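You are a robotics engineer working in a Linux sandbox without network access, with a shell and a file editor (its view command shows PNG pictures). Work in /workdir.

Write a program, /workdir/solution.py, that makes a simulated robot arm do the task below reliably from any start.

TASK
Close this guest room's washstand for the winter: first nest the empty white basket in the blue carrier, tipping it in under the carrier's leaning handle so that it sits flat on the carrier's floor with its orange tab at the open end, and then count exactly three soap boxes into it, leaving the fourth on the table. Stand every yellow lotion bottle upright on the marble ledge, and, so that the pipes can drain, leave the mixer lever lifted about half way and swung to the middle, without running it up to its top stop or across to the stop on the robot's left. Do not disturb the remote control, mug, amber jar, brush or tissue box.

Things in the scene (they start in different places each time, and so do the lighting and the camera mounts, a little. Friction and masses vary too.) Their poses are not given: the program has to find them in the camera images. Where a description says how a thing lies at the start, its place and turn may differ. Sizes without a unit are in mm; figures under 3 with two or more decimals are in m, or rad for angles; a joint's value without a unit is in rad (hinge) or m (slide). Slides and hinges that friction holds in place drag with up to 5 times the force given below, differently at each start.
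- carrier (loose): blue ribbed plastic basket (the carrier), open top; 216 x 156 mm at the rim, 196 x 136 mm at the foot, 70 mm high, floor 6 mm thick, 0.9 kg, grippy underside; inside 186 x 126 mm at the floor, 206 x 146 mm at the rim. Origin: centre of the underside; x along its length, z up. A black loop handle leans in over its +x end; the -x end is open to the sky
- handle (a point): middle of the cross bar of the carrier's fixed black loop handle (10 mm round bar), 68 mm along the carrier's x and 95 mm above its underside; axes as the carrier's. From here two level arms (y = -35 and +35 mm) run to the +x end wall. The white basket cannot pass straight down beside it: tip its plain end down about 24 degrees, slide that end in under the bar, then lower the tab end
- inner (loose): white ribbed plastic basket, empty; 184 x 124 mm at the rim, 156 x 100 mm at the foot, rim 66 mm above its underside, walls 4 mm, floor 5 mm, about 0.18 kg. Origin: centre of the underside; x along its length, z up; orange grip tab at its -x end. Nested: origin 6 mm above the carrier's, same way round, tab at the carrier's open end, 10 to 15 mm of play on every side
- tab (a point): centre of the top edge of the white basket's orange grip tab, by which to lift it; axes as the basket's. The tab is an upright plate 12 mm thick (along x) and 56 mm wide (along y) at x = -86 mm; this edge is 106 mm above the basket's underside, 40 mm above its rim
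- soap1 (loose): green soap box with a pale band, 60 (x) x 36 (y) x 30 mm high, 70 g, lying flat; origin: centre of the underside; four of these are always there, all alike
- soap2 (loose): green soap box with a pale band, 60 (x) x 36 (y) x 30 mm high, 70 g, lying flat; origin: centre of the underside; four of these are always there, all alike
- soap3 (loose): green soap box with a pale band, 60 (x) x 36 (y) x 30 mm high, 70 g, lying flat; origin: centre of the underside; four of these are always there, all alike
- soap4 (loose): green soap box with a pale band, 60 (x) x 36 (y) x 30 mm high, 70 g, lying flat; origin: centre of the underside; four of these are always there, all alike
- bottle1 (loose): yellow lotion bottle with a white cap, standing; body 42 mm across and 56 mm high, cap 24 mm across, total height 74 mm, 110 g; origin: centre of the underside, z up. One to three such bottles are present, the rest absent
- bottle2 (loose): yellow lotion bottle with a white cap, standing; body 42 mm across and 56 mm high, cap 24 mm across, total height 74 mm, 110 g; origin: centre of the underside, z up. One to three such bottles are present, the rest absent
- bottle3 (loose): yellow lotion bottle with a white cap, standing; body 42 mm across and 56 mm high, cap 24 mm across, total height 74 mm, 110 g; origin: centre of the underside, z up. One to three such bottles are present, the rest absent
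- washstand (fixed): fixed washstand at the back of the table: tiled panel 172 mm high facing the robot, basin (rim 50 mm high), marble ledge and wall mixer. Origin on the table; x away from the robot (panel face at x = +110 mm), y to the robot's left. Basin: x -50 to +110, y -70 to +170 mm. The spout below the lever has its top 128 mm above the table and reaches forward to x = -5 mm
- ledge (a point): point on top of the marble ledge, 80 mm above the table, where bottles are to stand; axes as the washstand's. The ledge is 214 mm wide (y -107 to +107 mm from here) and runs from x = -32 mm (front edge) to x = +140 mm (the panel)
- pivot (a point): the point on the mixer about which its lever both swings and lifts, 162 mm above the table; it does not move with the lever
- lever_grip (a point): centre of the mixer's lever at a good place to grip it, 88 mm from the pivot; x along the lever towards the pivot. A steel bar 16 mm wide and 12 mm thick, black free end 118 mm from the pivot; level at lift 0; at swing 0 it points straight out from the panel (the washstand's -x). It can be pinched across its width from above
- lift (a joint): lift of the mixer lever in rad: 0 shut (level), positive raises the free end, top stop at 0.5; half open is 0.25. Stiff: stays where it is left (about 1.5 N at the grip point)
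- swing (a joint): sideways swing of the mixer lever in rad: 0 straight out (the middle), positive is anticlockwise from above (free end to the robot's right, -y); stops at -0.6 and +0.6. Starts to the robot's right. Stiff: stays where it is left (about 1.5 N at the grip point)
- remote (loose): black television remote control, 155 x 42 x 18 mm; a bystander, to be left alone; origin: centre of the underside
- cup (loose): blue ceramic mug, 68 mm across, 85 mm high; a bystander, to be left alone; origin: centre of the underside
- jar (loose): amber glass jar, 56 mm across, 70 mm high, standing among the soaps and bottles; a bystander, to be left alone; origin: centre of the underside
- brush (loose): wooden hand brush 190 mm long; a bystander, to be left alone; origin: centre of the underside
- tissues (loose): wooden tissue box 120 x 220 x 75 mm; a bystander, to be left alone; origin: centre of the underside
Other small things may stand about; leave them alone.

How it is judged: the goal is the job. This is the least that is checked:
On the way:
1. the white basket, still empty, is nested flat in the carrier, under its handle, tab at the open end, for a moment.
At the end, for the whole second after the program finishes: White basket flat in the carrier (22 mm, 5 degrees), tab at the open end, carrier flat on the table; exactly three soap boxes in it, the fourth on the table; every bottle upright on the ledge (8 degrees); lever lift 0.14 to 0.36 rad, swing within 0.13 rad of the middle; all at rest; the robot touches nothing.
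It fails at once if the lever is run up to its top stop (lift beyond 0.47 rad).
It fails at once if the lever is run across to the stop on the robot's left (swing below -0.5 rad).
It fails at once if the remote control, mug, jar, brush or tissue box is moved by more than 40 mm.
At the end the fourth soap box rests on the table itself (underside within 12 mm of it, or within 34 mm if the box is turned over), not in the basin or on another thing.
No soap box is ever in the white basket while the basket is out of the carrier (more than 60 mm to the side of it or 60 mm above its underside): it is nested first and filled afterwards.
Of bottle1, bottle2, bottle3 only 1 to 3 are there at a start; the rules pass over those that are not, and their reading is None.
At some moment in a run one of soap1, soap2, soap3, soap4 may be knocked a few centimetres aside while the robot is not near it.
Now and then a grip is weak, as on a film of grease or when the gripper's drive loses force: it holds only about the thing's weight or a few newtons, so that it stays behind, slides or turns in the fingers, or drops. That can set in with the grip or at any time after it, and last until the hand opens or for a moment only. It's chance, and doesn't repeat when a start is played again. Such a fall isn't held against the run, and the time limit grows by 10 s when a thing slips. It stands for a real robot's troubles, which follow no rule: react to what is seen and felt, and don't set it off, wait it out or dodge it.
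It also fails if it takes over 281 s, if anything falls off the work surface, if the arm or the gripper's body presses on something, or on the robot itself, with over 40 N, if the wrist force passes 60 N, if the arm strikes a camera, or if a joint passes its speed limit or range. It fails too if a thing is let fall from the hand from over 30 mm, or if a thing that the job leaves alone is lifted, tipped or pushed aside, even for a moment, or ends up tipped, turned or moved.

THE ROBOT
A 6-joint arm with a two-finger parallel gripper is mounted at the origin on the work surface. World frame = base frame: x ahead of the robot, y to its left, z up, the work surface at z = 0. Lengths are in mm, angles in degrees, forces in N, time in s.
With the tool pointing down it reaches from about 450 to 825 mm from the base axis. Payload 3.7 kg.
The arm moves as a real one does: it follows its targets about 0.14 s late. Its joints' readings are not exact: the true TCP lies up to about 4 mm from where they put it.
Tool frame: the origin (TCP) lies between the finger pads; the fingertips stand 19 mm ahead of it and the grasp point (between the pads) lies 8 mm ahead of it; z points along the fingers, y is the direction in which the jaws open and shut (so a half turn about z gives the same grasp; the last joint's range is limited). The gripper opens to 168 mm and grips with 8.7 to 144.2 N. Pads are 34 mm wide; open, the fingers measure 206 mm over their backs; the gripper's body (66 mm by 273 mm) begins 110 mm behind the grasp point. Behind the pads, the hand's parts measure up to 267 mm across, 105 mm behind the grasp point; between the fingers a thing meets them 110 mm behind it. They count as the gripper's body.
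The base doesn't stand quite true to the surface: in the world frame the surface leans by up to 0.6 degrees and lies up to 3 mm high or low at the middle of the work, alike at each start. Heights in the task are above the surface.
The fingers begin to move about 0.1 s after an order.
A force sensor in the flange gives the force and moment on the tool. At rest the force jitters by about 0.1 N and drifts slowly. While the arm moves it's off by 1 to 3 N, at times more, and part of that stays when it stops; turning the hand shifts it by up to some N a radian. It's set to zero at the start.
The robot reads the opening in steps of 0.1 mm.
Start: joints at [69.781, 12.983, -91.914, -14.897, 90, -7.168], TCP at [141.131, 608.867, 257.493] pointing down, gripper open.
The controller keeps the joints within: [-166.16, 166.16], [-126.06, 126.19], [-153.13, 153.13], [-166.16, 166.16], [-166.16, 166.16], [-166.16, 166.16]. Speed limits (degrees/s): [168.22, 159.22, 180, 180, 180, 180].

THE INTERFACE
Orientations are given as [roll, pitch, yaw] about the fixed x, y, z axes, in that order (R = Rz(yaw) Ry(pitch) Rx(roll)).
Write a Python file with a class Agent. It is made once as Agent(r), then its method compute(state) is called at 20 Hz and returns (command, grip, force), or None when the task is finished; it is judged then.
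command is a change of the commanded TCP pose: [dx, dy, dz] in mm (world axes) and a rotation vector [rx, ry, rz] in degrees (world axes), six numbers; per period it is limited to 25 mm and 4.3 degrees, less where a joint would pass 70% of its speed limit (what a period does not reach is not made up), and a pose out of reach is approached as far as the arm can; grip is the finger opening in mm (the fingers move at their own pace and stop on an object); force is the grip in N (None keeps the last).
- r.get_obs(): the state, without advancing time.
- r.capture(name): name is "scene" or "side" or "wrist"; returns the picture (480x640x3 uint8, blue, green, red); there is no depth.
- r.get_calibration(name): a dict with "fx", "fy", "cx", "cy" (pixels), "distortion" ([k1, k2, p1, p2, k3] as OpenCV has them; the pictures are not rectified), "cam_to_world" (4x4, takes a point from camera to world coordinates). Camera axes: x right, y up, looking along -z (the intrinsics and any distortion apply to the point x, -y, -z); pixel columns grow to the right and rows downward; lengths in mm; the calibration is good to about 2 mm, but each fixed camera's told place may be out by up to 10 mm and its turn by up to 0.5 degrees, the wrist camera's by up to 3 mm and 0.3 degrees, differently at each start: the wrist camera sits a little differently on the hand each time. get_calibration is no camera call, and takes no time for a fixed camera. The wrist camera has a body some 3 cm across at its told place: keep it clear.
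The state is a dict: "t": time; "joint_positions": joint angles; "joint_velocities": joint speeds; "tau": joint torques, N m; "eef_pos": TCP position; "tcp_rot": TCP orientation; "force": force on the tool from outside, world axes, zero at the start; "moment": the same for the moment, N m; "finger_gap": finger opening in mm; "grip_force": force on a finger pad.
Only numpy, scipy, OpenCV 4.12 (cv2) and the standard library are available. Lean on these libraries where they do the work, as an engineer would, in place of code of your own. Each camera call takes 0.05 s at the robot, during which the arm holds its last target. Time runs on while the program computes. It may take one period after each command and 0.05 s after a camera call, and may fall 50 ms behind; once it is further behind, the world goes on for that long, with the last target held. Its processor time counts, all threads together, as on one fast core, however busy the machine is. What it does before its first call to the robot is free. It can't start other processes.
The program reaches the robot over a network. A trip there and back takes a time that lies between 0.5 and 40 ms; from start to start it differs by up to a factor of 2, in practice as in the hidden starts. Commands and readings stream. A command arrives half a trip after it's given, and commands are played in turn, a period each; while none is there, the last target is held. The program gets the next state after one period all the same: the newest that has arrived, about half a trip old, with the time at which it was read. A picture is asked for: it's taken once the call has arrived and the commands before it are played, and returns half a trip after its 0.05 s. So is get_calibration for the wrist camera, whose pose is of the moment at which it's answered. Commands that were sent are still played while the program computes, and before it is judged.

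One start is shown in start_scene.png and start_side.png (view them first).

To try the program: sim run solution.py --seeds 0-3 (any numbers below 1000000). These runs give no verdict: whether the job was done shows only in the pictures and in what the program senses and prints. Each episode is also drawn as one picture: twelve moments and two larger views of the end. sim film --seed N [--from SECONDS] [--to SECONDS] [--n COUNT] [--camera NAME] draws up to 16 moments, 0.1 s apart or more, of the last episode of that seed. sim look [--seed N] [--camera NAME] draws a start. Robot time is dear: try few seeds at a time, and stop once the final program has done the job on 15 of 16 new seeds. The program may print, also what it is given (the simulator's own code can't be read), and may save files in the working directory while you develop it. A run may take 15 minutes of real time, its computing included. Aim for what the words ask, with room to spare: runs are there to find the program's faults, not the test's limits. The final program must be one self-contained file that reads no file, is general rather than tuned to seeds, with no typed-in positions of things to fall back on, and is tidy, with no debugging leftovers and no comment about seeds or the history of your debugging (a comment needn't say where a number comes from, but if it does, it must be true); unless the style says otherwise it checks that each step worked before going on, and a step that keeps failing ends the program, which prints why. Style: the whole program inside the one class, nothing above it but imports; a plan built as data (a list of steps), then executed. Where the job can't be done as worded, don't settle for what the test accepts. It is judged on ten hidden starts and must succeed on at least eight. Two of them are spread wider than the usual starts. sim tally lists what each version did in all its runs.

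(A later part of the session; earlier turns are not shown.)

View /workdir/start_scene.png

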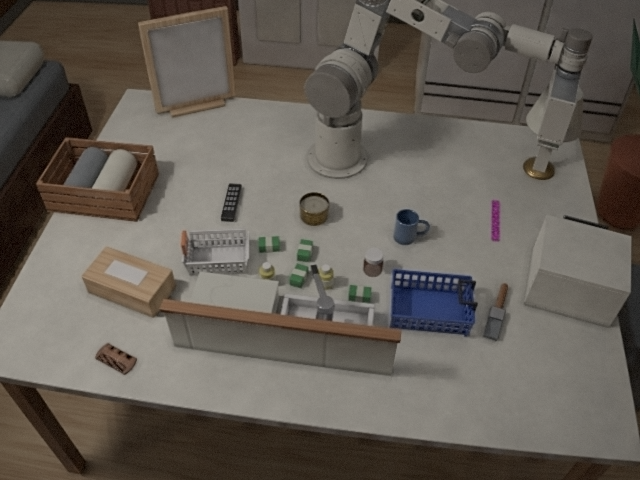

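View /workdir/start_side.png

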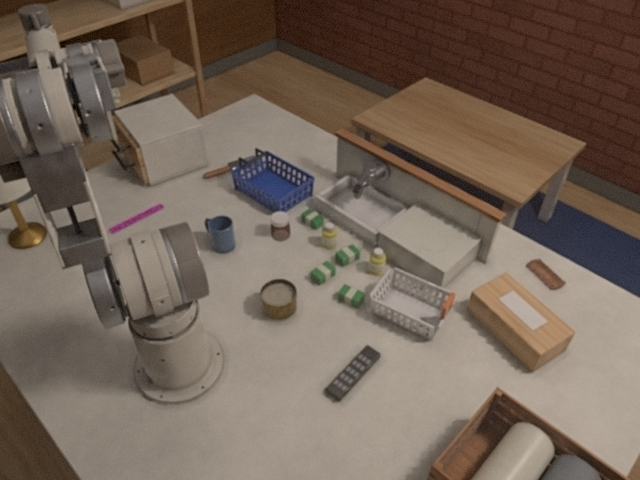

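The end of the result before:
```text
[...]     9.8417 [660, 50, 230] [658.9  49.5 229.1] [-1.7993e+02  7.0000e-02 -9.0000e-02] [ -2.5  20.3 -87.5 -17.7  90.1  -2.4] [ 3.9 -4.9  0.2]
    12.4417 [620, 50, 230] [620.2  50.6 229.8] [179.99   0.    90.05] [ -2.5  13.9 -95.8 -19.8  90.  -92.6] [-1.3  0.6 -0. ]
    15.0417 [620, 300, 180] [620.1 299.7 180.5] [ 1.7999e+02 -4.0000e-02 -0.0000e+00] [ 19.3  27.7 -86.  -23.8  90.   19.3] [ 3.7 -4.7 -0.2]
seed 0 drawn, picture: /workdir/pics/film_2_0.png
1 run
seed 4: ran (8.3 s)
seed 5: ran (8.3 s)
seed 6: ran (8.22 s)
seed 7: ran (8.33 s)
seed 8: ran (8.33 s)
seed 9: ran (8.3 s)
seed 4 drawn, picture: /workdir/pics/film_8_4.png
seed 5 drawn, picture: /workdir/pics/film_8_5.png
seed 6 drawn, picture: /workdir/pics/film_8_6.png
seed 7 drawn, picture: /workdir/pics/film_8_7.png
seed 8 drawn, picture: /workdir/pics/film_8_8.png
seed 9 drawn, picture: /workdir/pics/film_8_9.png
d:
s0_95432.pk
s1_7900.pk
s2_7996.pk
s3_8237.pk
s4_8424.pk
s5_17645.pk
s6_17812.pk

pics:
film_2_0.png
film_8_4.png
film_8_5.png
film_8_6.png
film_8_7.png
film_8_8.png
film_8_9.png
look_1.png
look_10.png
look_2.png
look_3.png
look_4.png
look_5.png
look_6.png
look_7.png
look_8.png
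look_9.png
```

```bash
cd /workdir; cat > u.py <<'E'
import numpy as np, cv2, pickle, glob
def load(k): return pickle.load(open(glob.glob('d/s%d_*'%k)[0],'rb'))
def proj(c,P):
    T=c['cam_to_world'];q=(np.asarray(P,float)-T[:3,3])@T[:3,:3]
    x=q[...,0]/-q[...,2];y=q[...,1]/q[...,2];f=1+c['distortion'][0]*(x*x+y*y)
    return np.stack([c['fx']*x*f+c['cx'],c['fy']*y*f+c['cy']],-1)
def tile(im,n):
    im=list(im)
    while len(im)%n: im.append(im[0]*0)
    return np.vstack([np.hstack(im[i:i+n]) for i in range(0,len(im),n)])
E
python3 -c "
from u import *
v,l=load(0)
cv2.imwrite('m.png',tile([x[1] for x in v if x[0]=='wrist'][1:]+[v[-2][1],v[-5][1]],3))"
```

View /workdir/m.png

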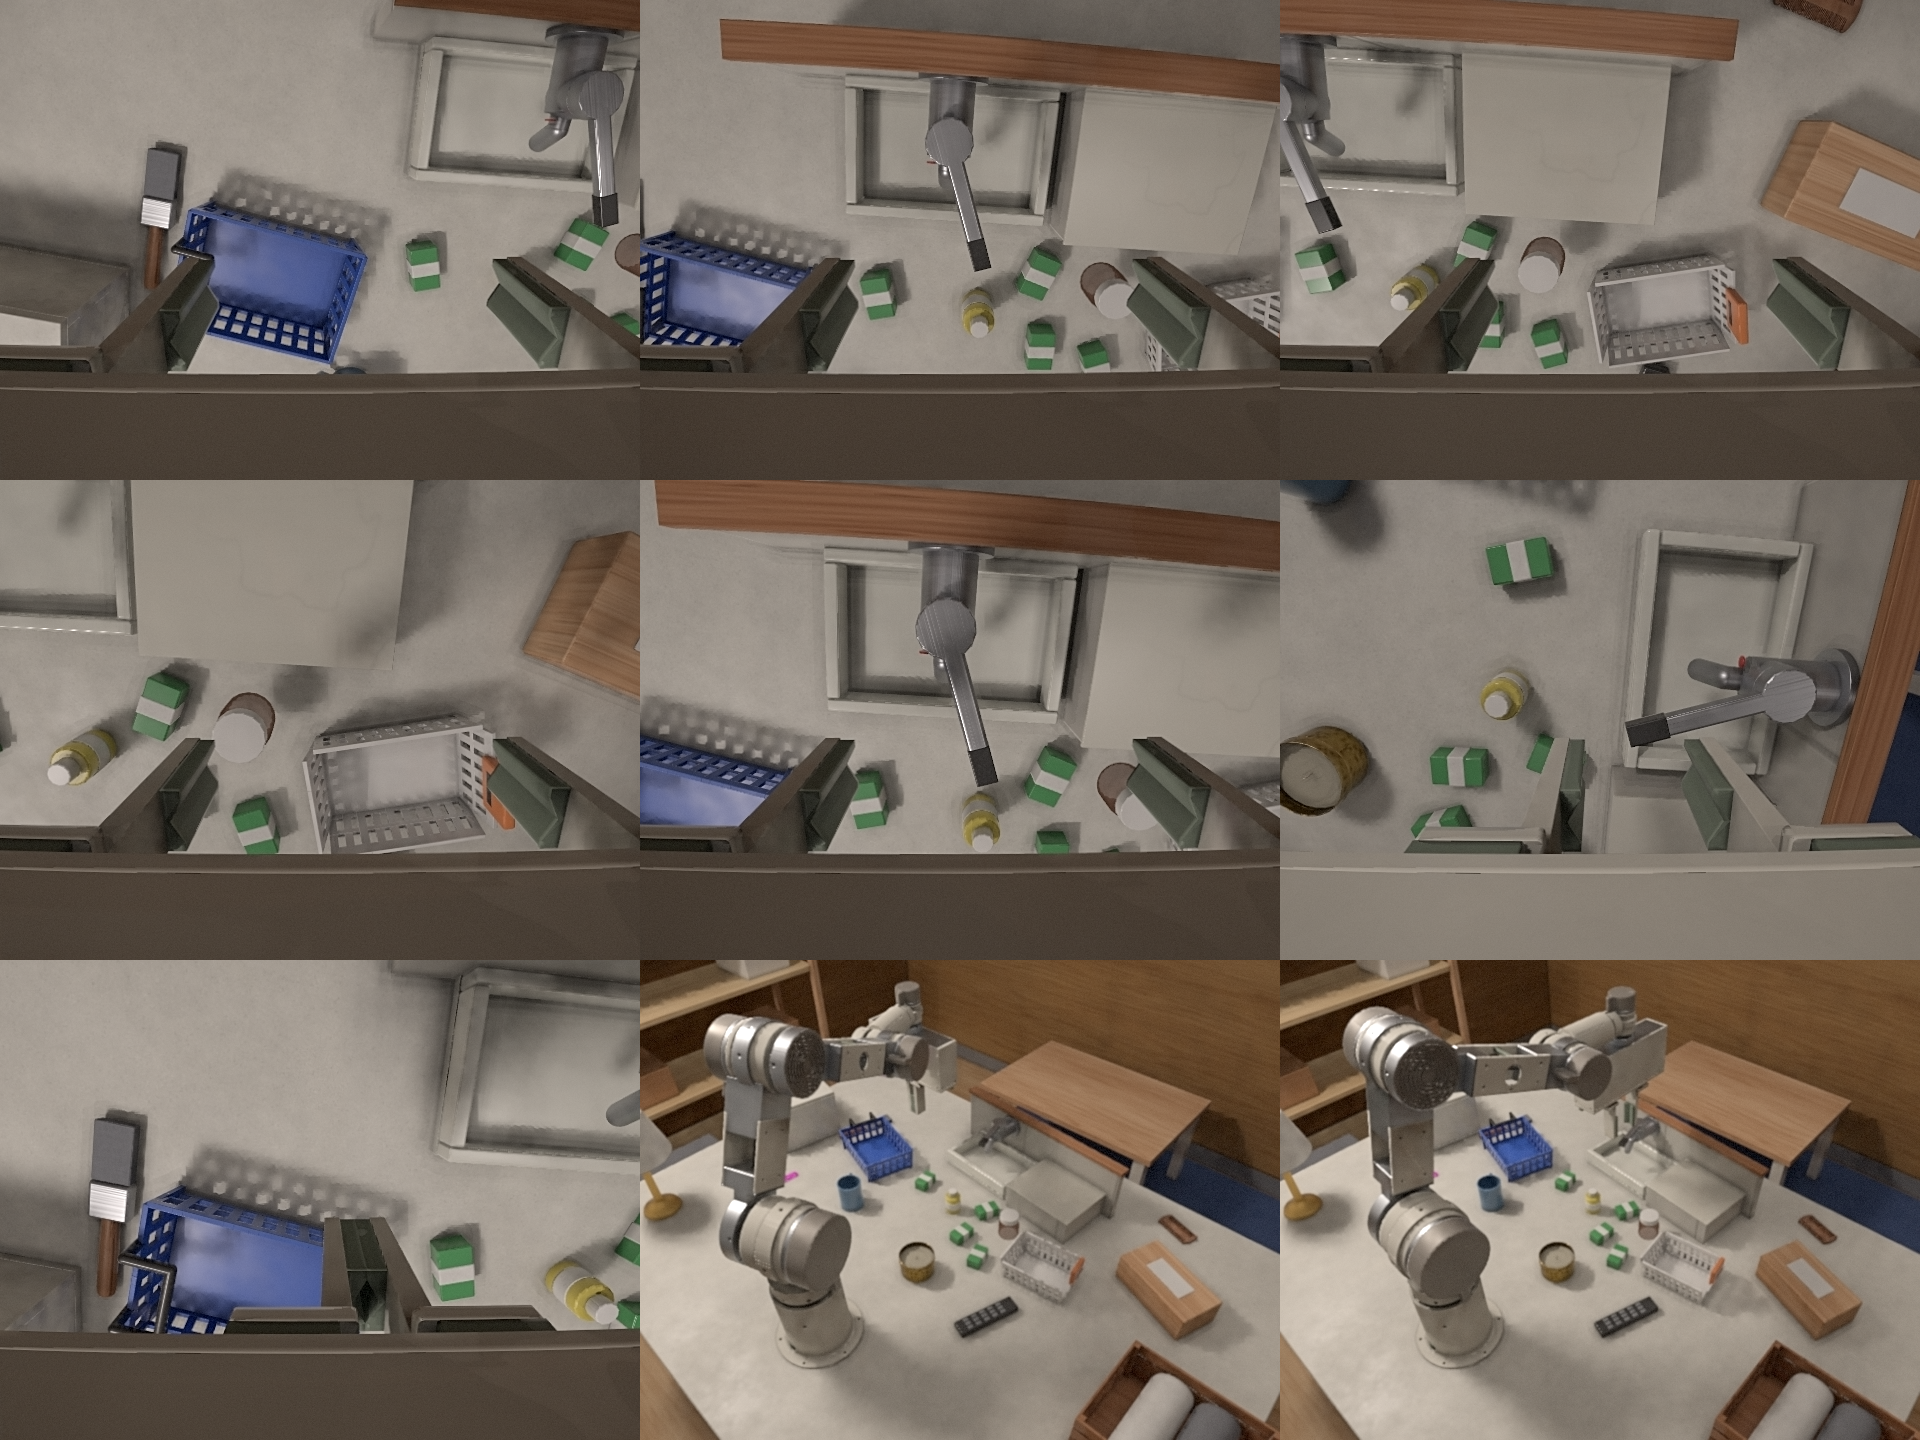

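```bash
cd /workdir; python3 -c "
from u import *
v,l=load(0)
w=[x for x in v if x[0]=='wrist']
a=cv2.resize(w[6][1][150:390,240:580],None,fx=3,fy=3,interpolation=cv2.INTER_CUBIC)
b=cv2.resize(w[7][1][150:390,100:440],None,fx=3,fy=3,interpolation=cv2.INTER_CUBIC)
c=cv2.resize(w[4][1][150:390,200:540],None,fx=3,fy=3,interpolation=cv2.INTER_CUBIC)
d=cv2.resize(w[4][1][150:390,0:340],None,fx=3,fy=3,interpolation=cv2.INTER_CUBIC)
cv2.imwrite('m.png',(255*(tile([a,b,c,d],2)/255.)**.7).astype('uint8'))
X,Y=np.meshgrid(np.arange(900,250,-2.),np.arange(600,-600,-2.),indexing='ij')
ims=[]
for k in [0,1,3,5]:
  v,l=load(k)
  for n,im,c,st in v[:2]:
    u=proj(c,np.stack([X,Y,X*0+30],-1)).astype('f4')
    o=cv2.remap(im,u[...,0],u[...,1],1)
    o[::50]=255;o[:,::50]=255
    ims.append(o)
cv2.imwrite('m2.png',cv2.resize(tile(ims,2),None,fx=1.4,fy=1.4))
"
```

View /workdir/m.png

View /workdir/m2.png

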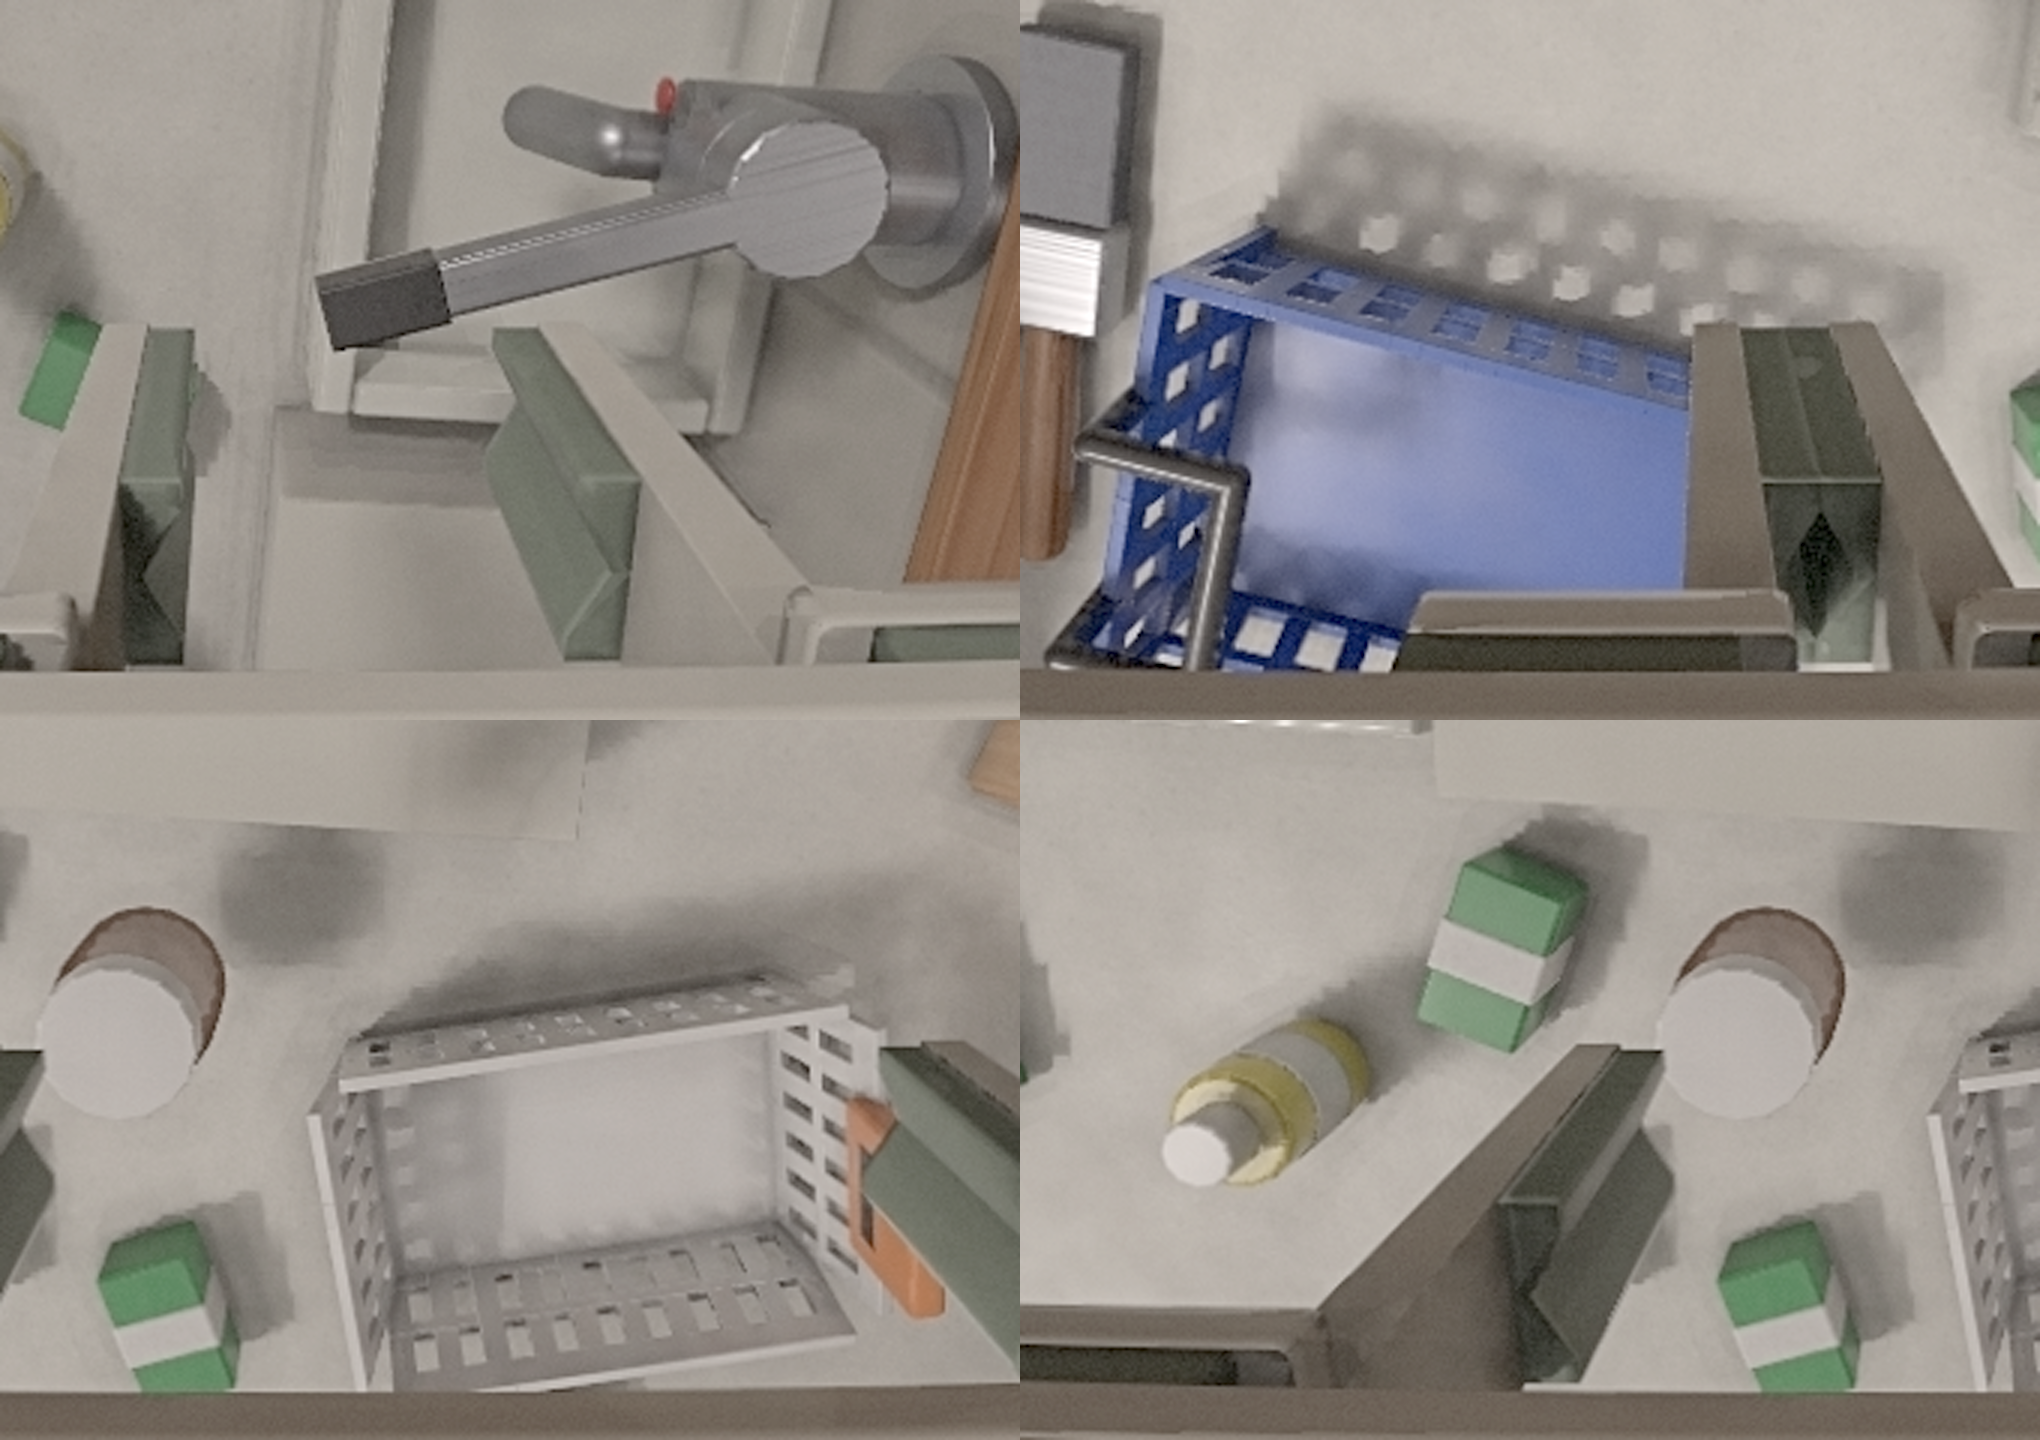

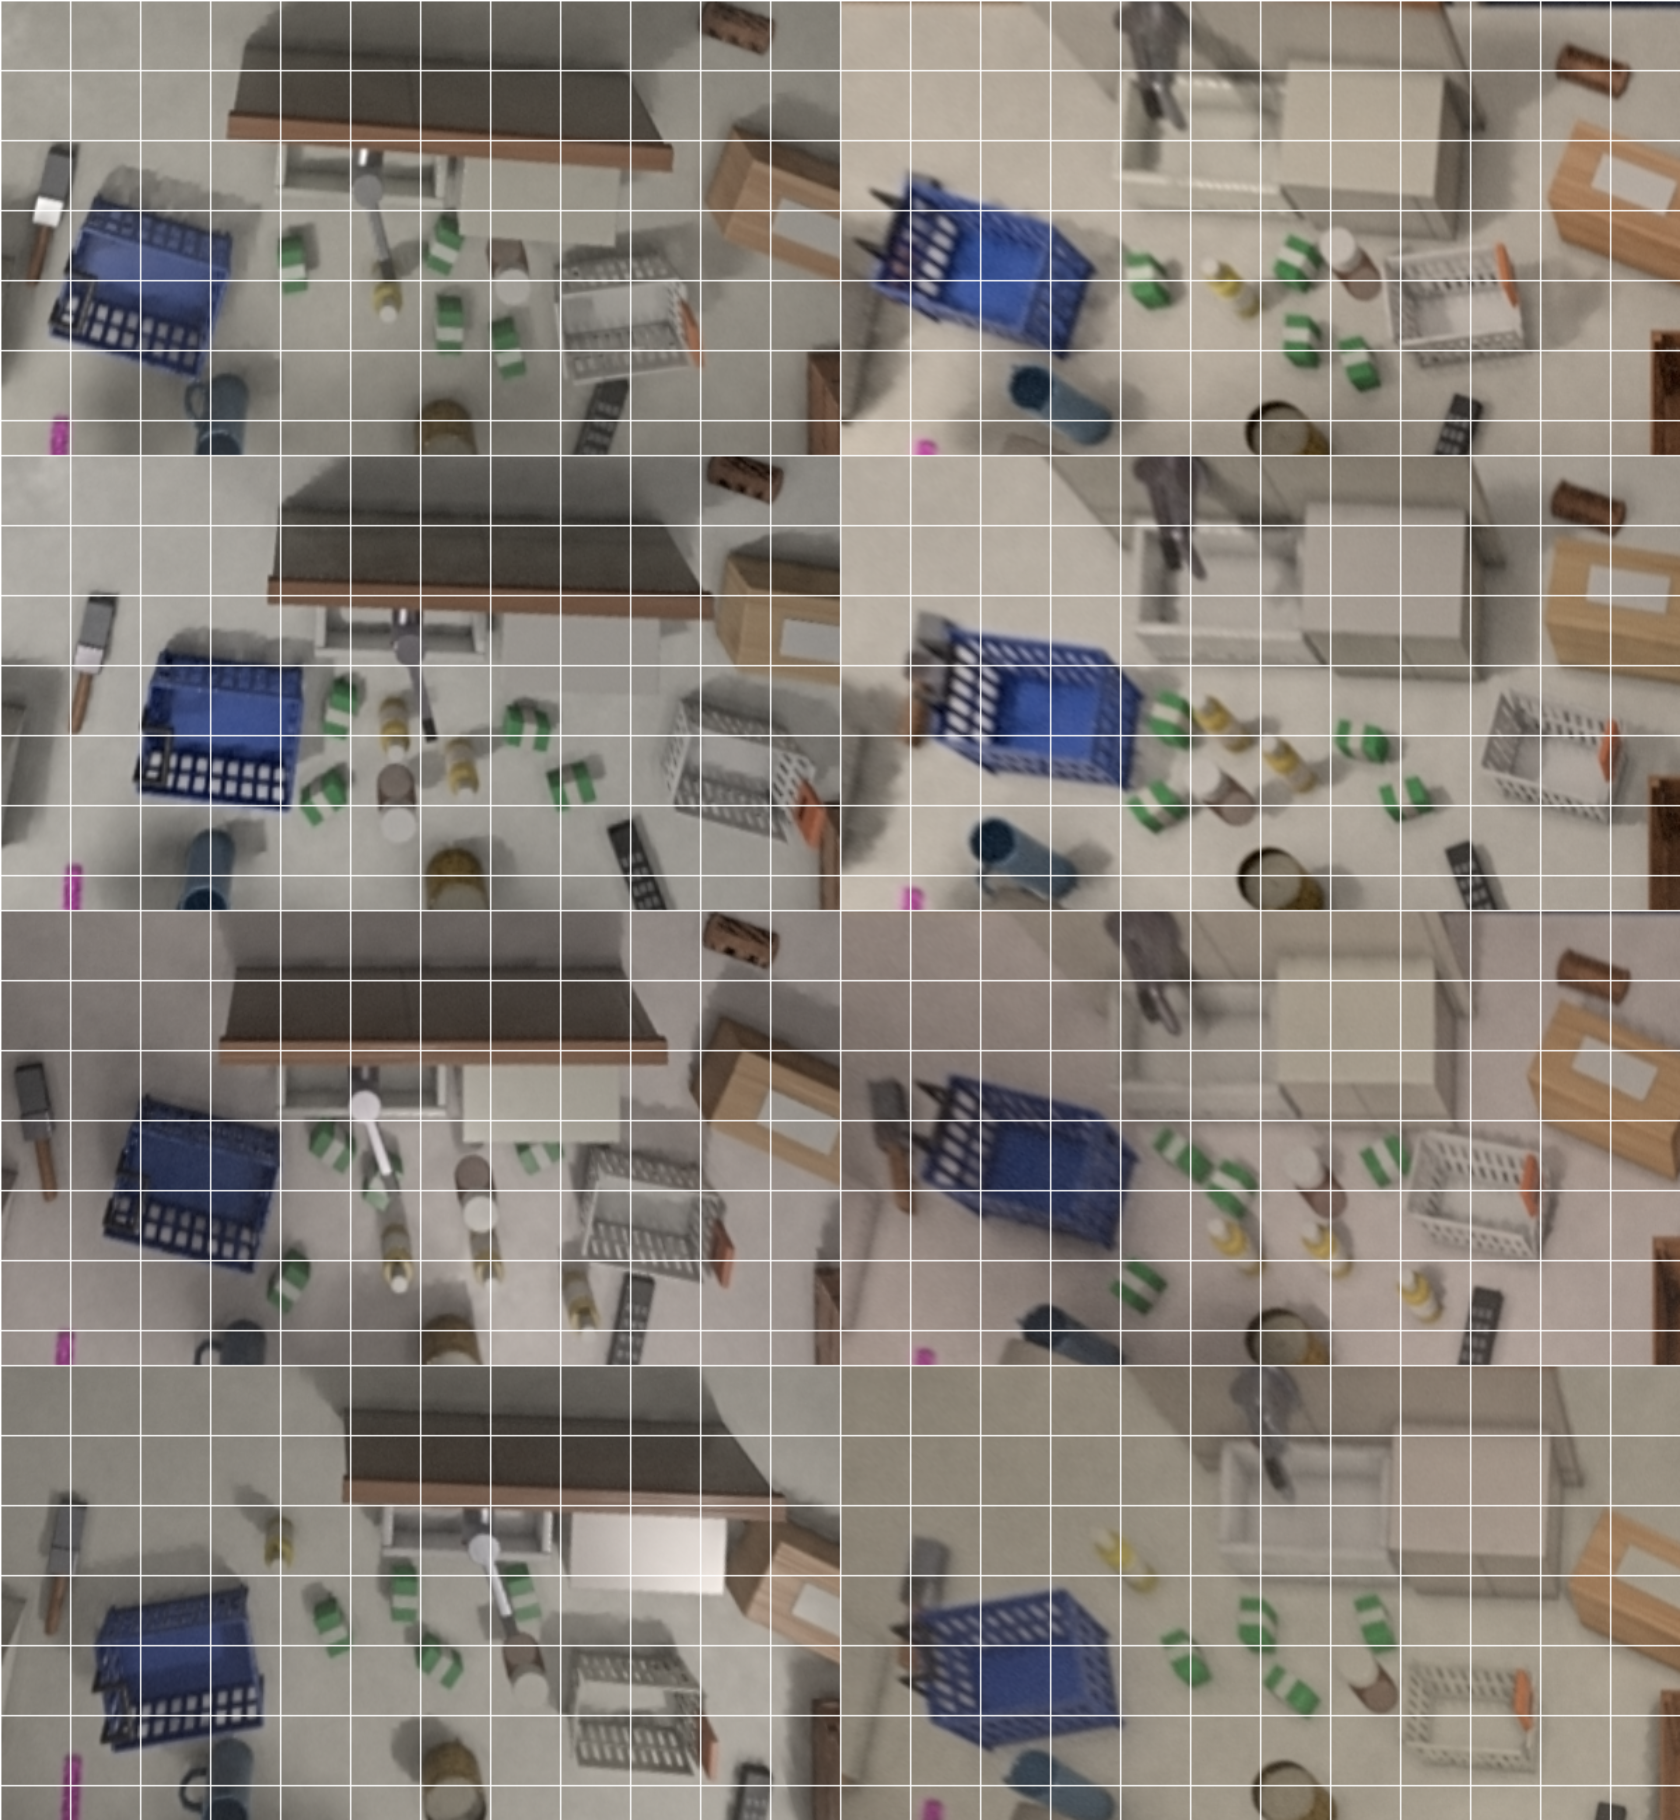

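```bash
cd /workdir; cat > a.py <<'E'
from u import *
from scipy.spatial.transform import Rotation as Rot
ims=[]
for k in range(7):
  v,l=load(k)
  ims+=[x[1][:380] for x in v[3:6]]
  for x in v[3:5]:
    R=Rot.from_euler('xyz',x[3]['tcp_rot'],degrees=True).as_matrix();T=x[2]['cam_to_world']
    print(k,(R.T@(T[:3,3]-x[3]['eef_pos'])).round(2),Rot.from_matrix(R.T@T[:3,:3]).as_euler('xyz',degrees=True).round(2),round(x[2]['fx'],1),round(x[2]['cx'],1),round(x[2]['cy'],1),x[2]['distortion'][0].round(3))
cv2.imwrite('m.png',tile(ims[3:],3))
v,l=load(0)
q=np.radians([s['joint_positions'] for s in l]);p=np.array([s['eef_pos'] for s in l])
r=p[:,0]*np.cos(q[:,0])+p[:,1]*np.sin(q[:,0]);t=-p[:,0]*np.sin(q[:,0])+p[:,1]*np.cos(q[:,0])
a=q[:,1];b=q[:,1]-q[:,2]
A=np.c_[np.sin(a),np.sin(b),np.cos(b),a*0+1];x=np.linalg.lstsq(A,r)[0];print(x,np.std(A@x-r),t.mean())
A=np.c_[np.cos(a),np.cos(b),np.sin(b),a*0+1];x=np.linalg.lstsq(A,p[:,2])[0];print(x,np.std(A@x-p[:,2]))
for s in l[60:140:2]: print(round(s['t'],2),s['eef_pos'].round(1),s['force'].round(1),s['moment'].round(2))
print([(round(s['t'],2),s['finger_gap']) for s in l[180:230:2]])
E
python3 a.py
```

View /workdir/m.png

```text
0 [  98.01  -19.88 -201.33] [163.24  -0.    90.02] 389.5 319.6 228.5 -0.045
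0 [  98.12  -19.79 -201.45] [ 1.6325e+02 -1.0000e-02  9.0020e+01] 389.5 319.6 228.5 -0.045
1 [  98.01  -19.88 -201.33] [163.24  -0.    90.02] 389.5 319.6 228.5 -0.045
1 [  98.12  -19.78 -201.45] [ 1.6325e+02 -1.0000e-02  9.0020e+01] 389.5 319.6 228.5 -0.045
2 [  98.03  -19.85 -201.3 ] [163.23  -0.    90.02] 389.5 319.6 228.5 -0.045
2 [  98.12  -19.77 -201.44] [ 1.6325e+02 -1.0000e-02  9.0020e+01] 389.5 319.6 228.5 -0.045
3 [  98.01  -19.89 -201.32] [163.23  -0.    90.02] 389.5 319.6 228.5 -0.045
3 [  98.12  -19.78 -201.44] [ 1.6325e+02 -1.0000e-02  9.0020e+01] 389.5 319.6 228.5 -0.045
4 [  98.01  -19.88 -201.33] [163.24  -0.    90.02] 389.5 319.6 228.5 -0.045
4 [  98.12  -19.78 -201.45] [ 1.6325e+02 -1.0000e-02  9.0020e+01] 389.5 319.6 228.5 -0.045
5 [  98.01  -19.88 -201.33] [163.24  -0.    90.02] 389.5 319.6 228.5 -0.045
5 [  98.12  -19.78 -201.45] [ 1.6325e+02 -1.0000e-02  9.0020e+01] 389.5 319.6 228.5 -0.045
6 [  98.02  -19.88 -201.33] [163.24  -0.    90.02] 389.5 319.6 228.5 -0.045
6 [  98.12  -19.78 -201.45] [ 1.6325e+02 -1.0000e-02  9.0020e+01] 389.5 319.6 228.5 -0.045
[331.48038903 327.39829977  -0.92085417 229.12837035] 0.4240233024700311 78.0056350115798
[342.43919115 325.83420861  -1.43783424   9.04433848] 0.35148354022408207
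3.24 [613.8 301.3 297.8] [ 6.7 -6.  -0.1] [-0.28 -0.45 -0.07]
3.34 [620.5 297.8 295.6] [ 5.6 -5.9 -1.7] [-0.27 -0.36 -0.06]
3.44 [620.8 298.5 297.9] [ 3.7 -4.7  0.1] [-0.17 -0.16 -0.05]
3.54 [620.5 299.7 300.8] [ 3.8 -4.4 -0.3] [-0.13 -0.11 -0.04]
3.74 [620.2 300.1 301.4] [ 3.7 -4.7 -0.3] [-0.15 -0.13 -0.04]
3.84 [620.3 299.9 301.2] [ 3.7 -3.4  0.4] [-0.02 -0.12 -0.06]
3.94 [620.9 294.5 299.6] [ 3.  -0.9 -1.2] [ 0.18 -0.09 -0.04]
4.04 [623.3 278.6 298.4] [ 3.3 -2.1  0.3] [ 0.12 -0.1  -0.04]
4.14 [627.5 254.  299.1] [ 3.7 -5.1 -0.8] [ 0.02 -0.12 -0.05]
4.24 [632.5 224.4 300. ] [ 4.2 -4.3  1.1] [-0.05 -0.13 -0.05]
4.34 [637.8 191.5 300.2] [ 3.  -4.7 -1. ] [-0.1  -0.13 -0.05]
4.44 [643.2 157.4 300.2] [ 3.9 -4.8 -0.2] [-0.18 -0.15 -0.05]
4.54 [648.4 124.4 300.1] [ 5.1 -3.5 -1. ] [-0.22 -0.17 -0.05]
4.64 [652.9  94.7 299.9] [ 5.7 -5.4 -0.7] [-0.3  -0.19 -0.05]
4.74 [656.2  70.5 299.5] [ 4.3 -7.2  0.2] [-0.36 -0.16 -0.05]
4.84 [658.8  54.4 299.4] [ 4.  -7.2  0.1] [-0.45 -0.19 -0.05]
4.94 [660.   48.9 298.8] [ 4.5 -5.6  0.1] [-0.32 -0.18 -0.05]
5.04 [660.   49.5 298.4] [ 3.7 -4.8 -0.4] [-0.15 -0.15 -0.04]
5.14 [660.   50.4 298.6] [ 3.3 -4.5 -0.7] [-0.12 -0.15 -0.05]
5.34 [660.   50.6 298.7] [ 3.7 -4.7  0.2] [-0.14 -0.15 -0.04]
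5.44 [660.1  50.2 298.7] [ 3.4 -3.3  0.3] [ 0.   -0.14 -0.05]
5.54 [659.3  44.9 297.9] [ 4.3 -1.7  0.5] [ 0.15 -0.21 -0.04]
5.64 [656.9  30.2 297.5] [ 3.  -2.2 -0.4] [ 0.11 -0.2  -0.05]
5.74 [653.8   7.2 298.4] [ 4.8 -3.9  1.3] [ 0.02 -0.18 -0.05]
5.84 [649.8 -20.9 299.2] [ 4.9 -4.5 -0.8] [-0.03 -0.18 -0.05]
5.94 [645.2 -52.6 299.7] [ 5.6 -3.6  0.9] [-0.09 -0.17 -0.05]
6.04 [640.2 -86.1 300. ] [ 5.2 -4.6  0.8] [-0.13 -0.15 -0.04]
6.14 [ 634.8 -119.7  300. ] [ 2.6 -4.1  0.1] [-0.16 -0.13 -0.06]
6.24 [ 630.1 -151.5  300.6] [ 2.5 -5.5  0.7] [-0.23 -0.13 -0.05]
6.34 [ 625.8 -179.6  300.7] [ 2.7 -6.2  0.7] [-0.29 -0.13 -0.05]
6.44 [ 622.2 -202.   300.4] [ 2.9 -6.1 -0.9] [-0.36 -0.11 -0.05]
6.54 [ 620.1 -216.5  300. ] [ 2.6 -7.5  0. ] [-0.4  -0.11 -0.06]
6.64 [ 619.5 -221.4  299.5] [ 3.8 -5.8 -0.1] [-0.29 -0.13 -0.05]
6.74 [ 619.9 -221.   299.7] [ 3.8 -4.2 -0. ] [-0.14 -0.15 -0.05]
6.84 [ 620.2 -220.3  299.8] [ 3.8 -4.1 -0.1] [-0.11 -0.16 -0.04]
7.04 [ 620.3 -220.1  300. ] [ 3.7 -4.1 -0.1] [-0.14 -0.15 -0.05]
7.14 [ 620.3 -220.2  299.3] [ 4.7 -3.9  3.1] [-0.12 -0.27 -0.05]
7.24 [ 615.8 -220.5  289.7] [ 6.3 -3.9  2. ] [-0.15 -0.4  -0.04]
7.34 [ 603.4 -220.3  269.1] [ 7.  -5.2  1.7] [-0.14 -0.27 -0.05]
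7.44 [ 587.4 -220.3  244. ] [ 2.8 -2.5 -0.7] [-0.14 -0.13 -0.05]
[(9.79, 168.018), (10.14, 168.018), (10.24, 166.911), (10.34, 154.85700000000003), (10.44, 139.60500000000002), (10.54, 124.10700000000001), (10.64, 108.48600000000002), (10.74, 92.86500000000001), (10.84, 77.24400000000001), (10.94, 63.46800000000001), (11.04, 60.393), (11.14, 60.024), (11.24, 60.024), (11.34, 60.024), (11.44, 60.024), (11.54, 60.024), (11.64, 60.024), (11.74, 60.024), (11.84, 60.024), (11.94, 60.024), (12.04, 60.024), (12.14, 60.024), (12.24, 60.024), (12.34, 60.024), (12.44, 60.024)]
```

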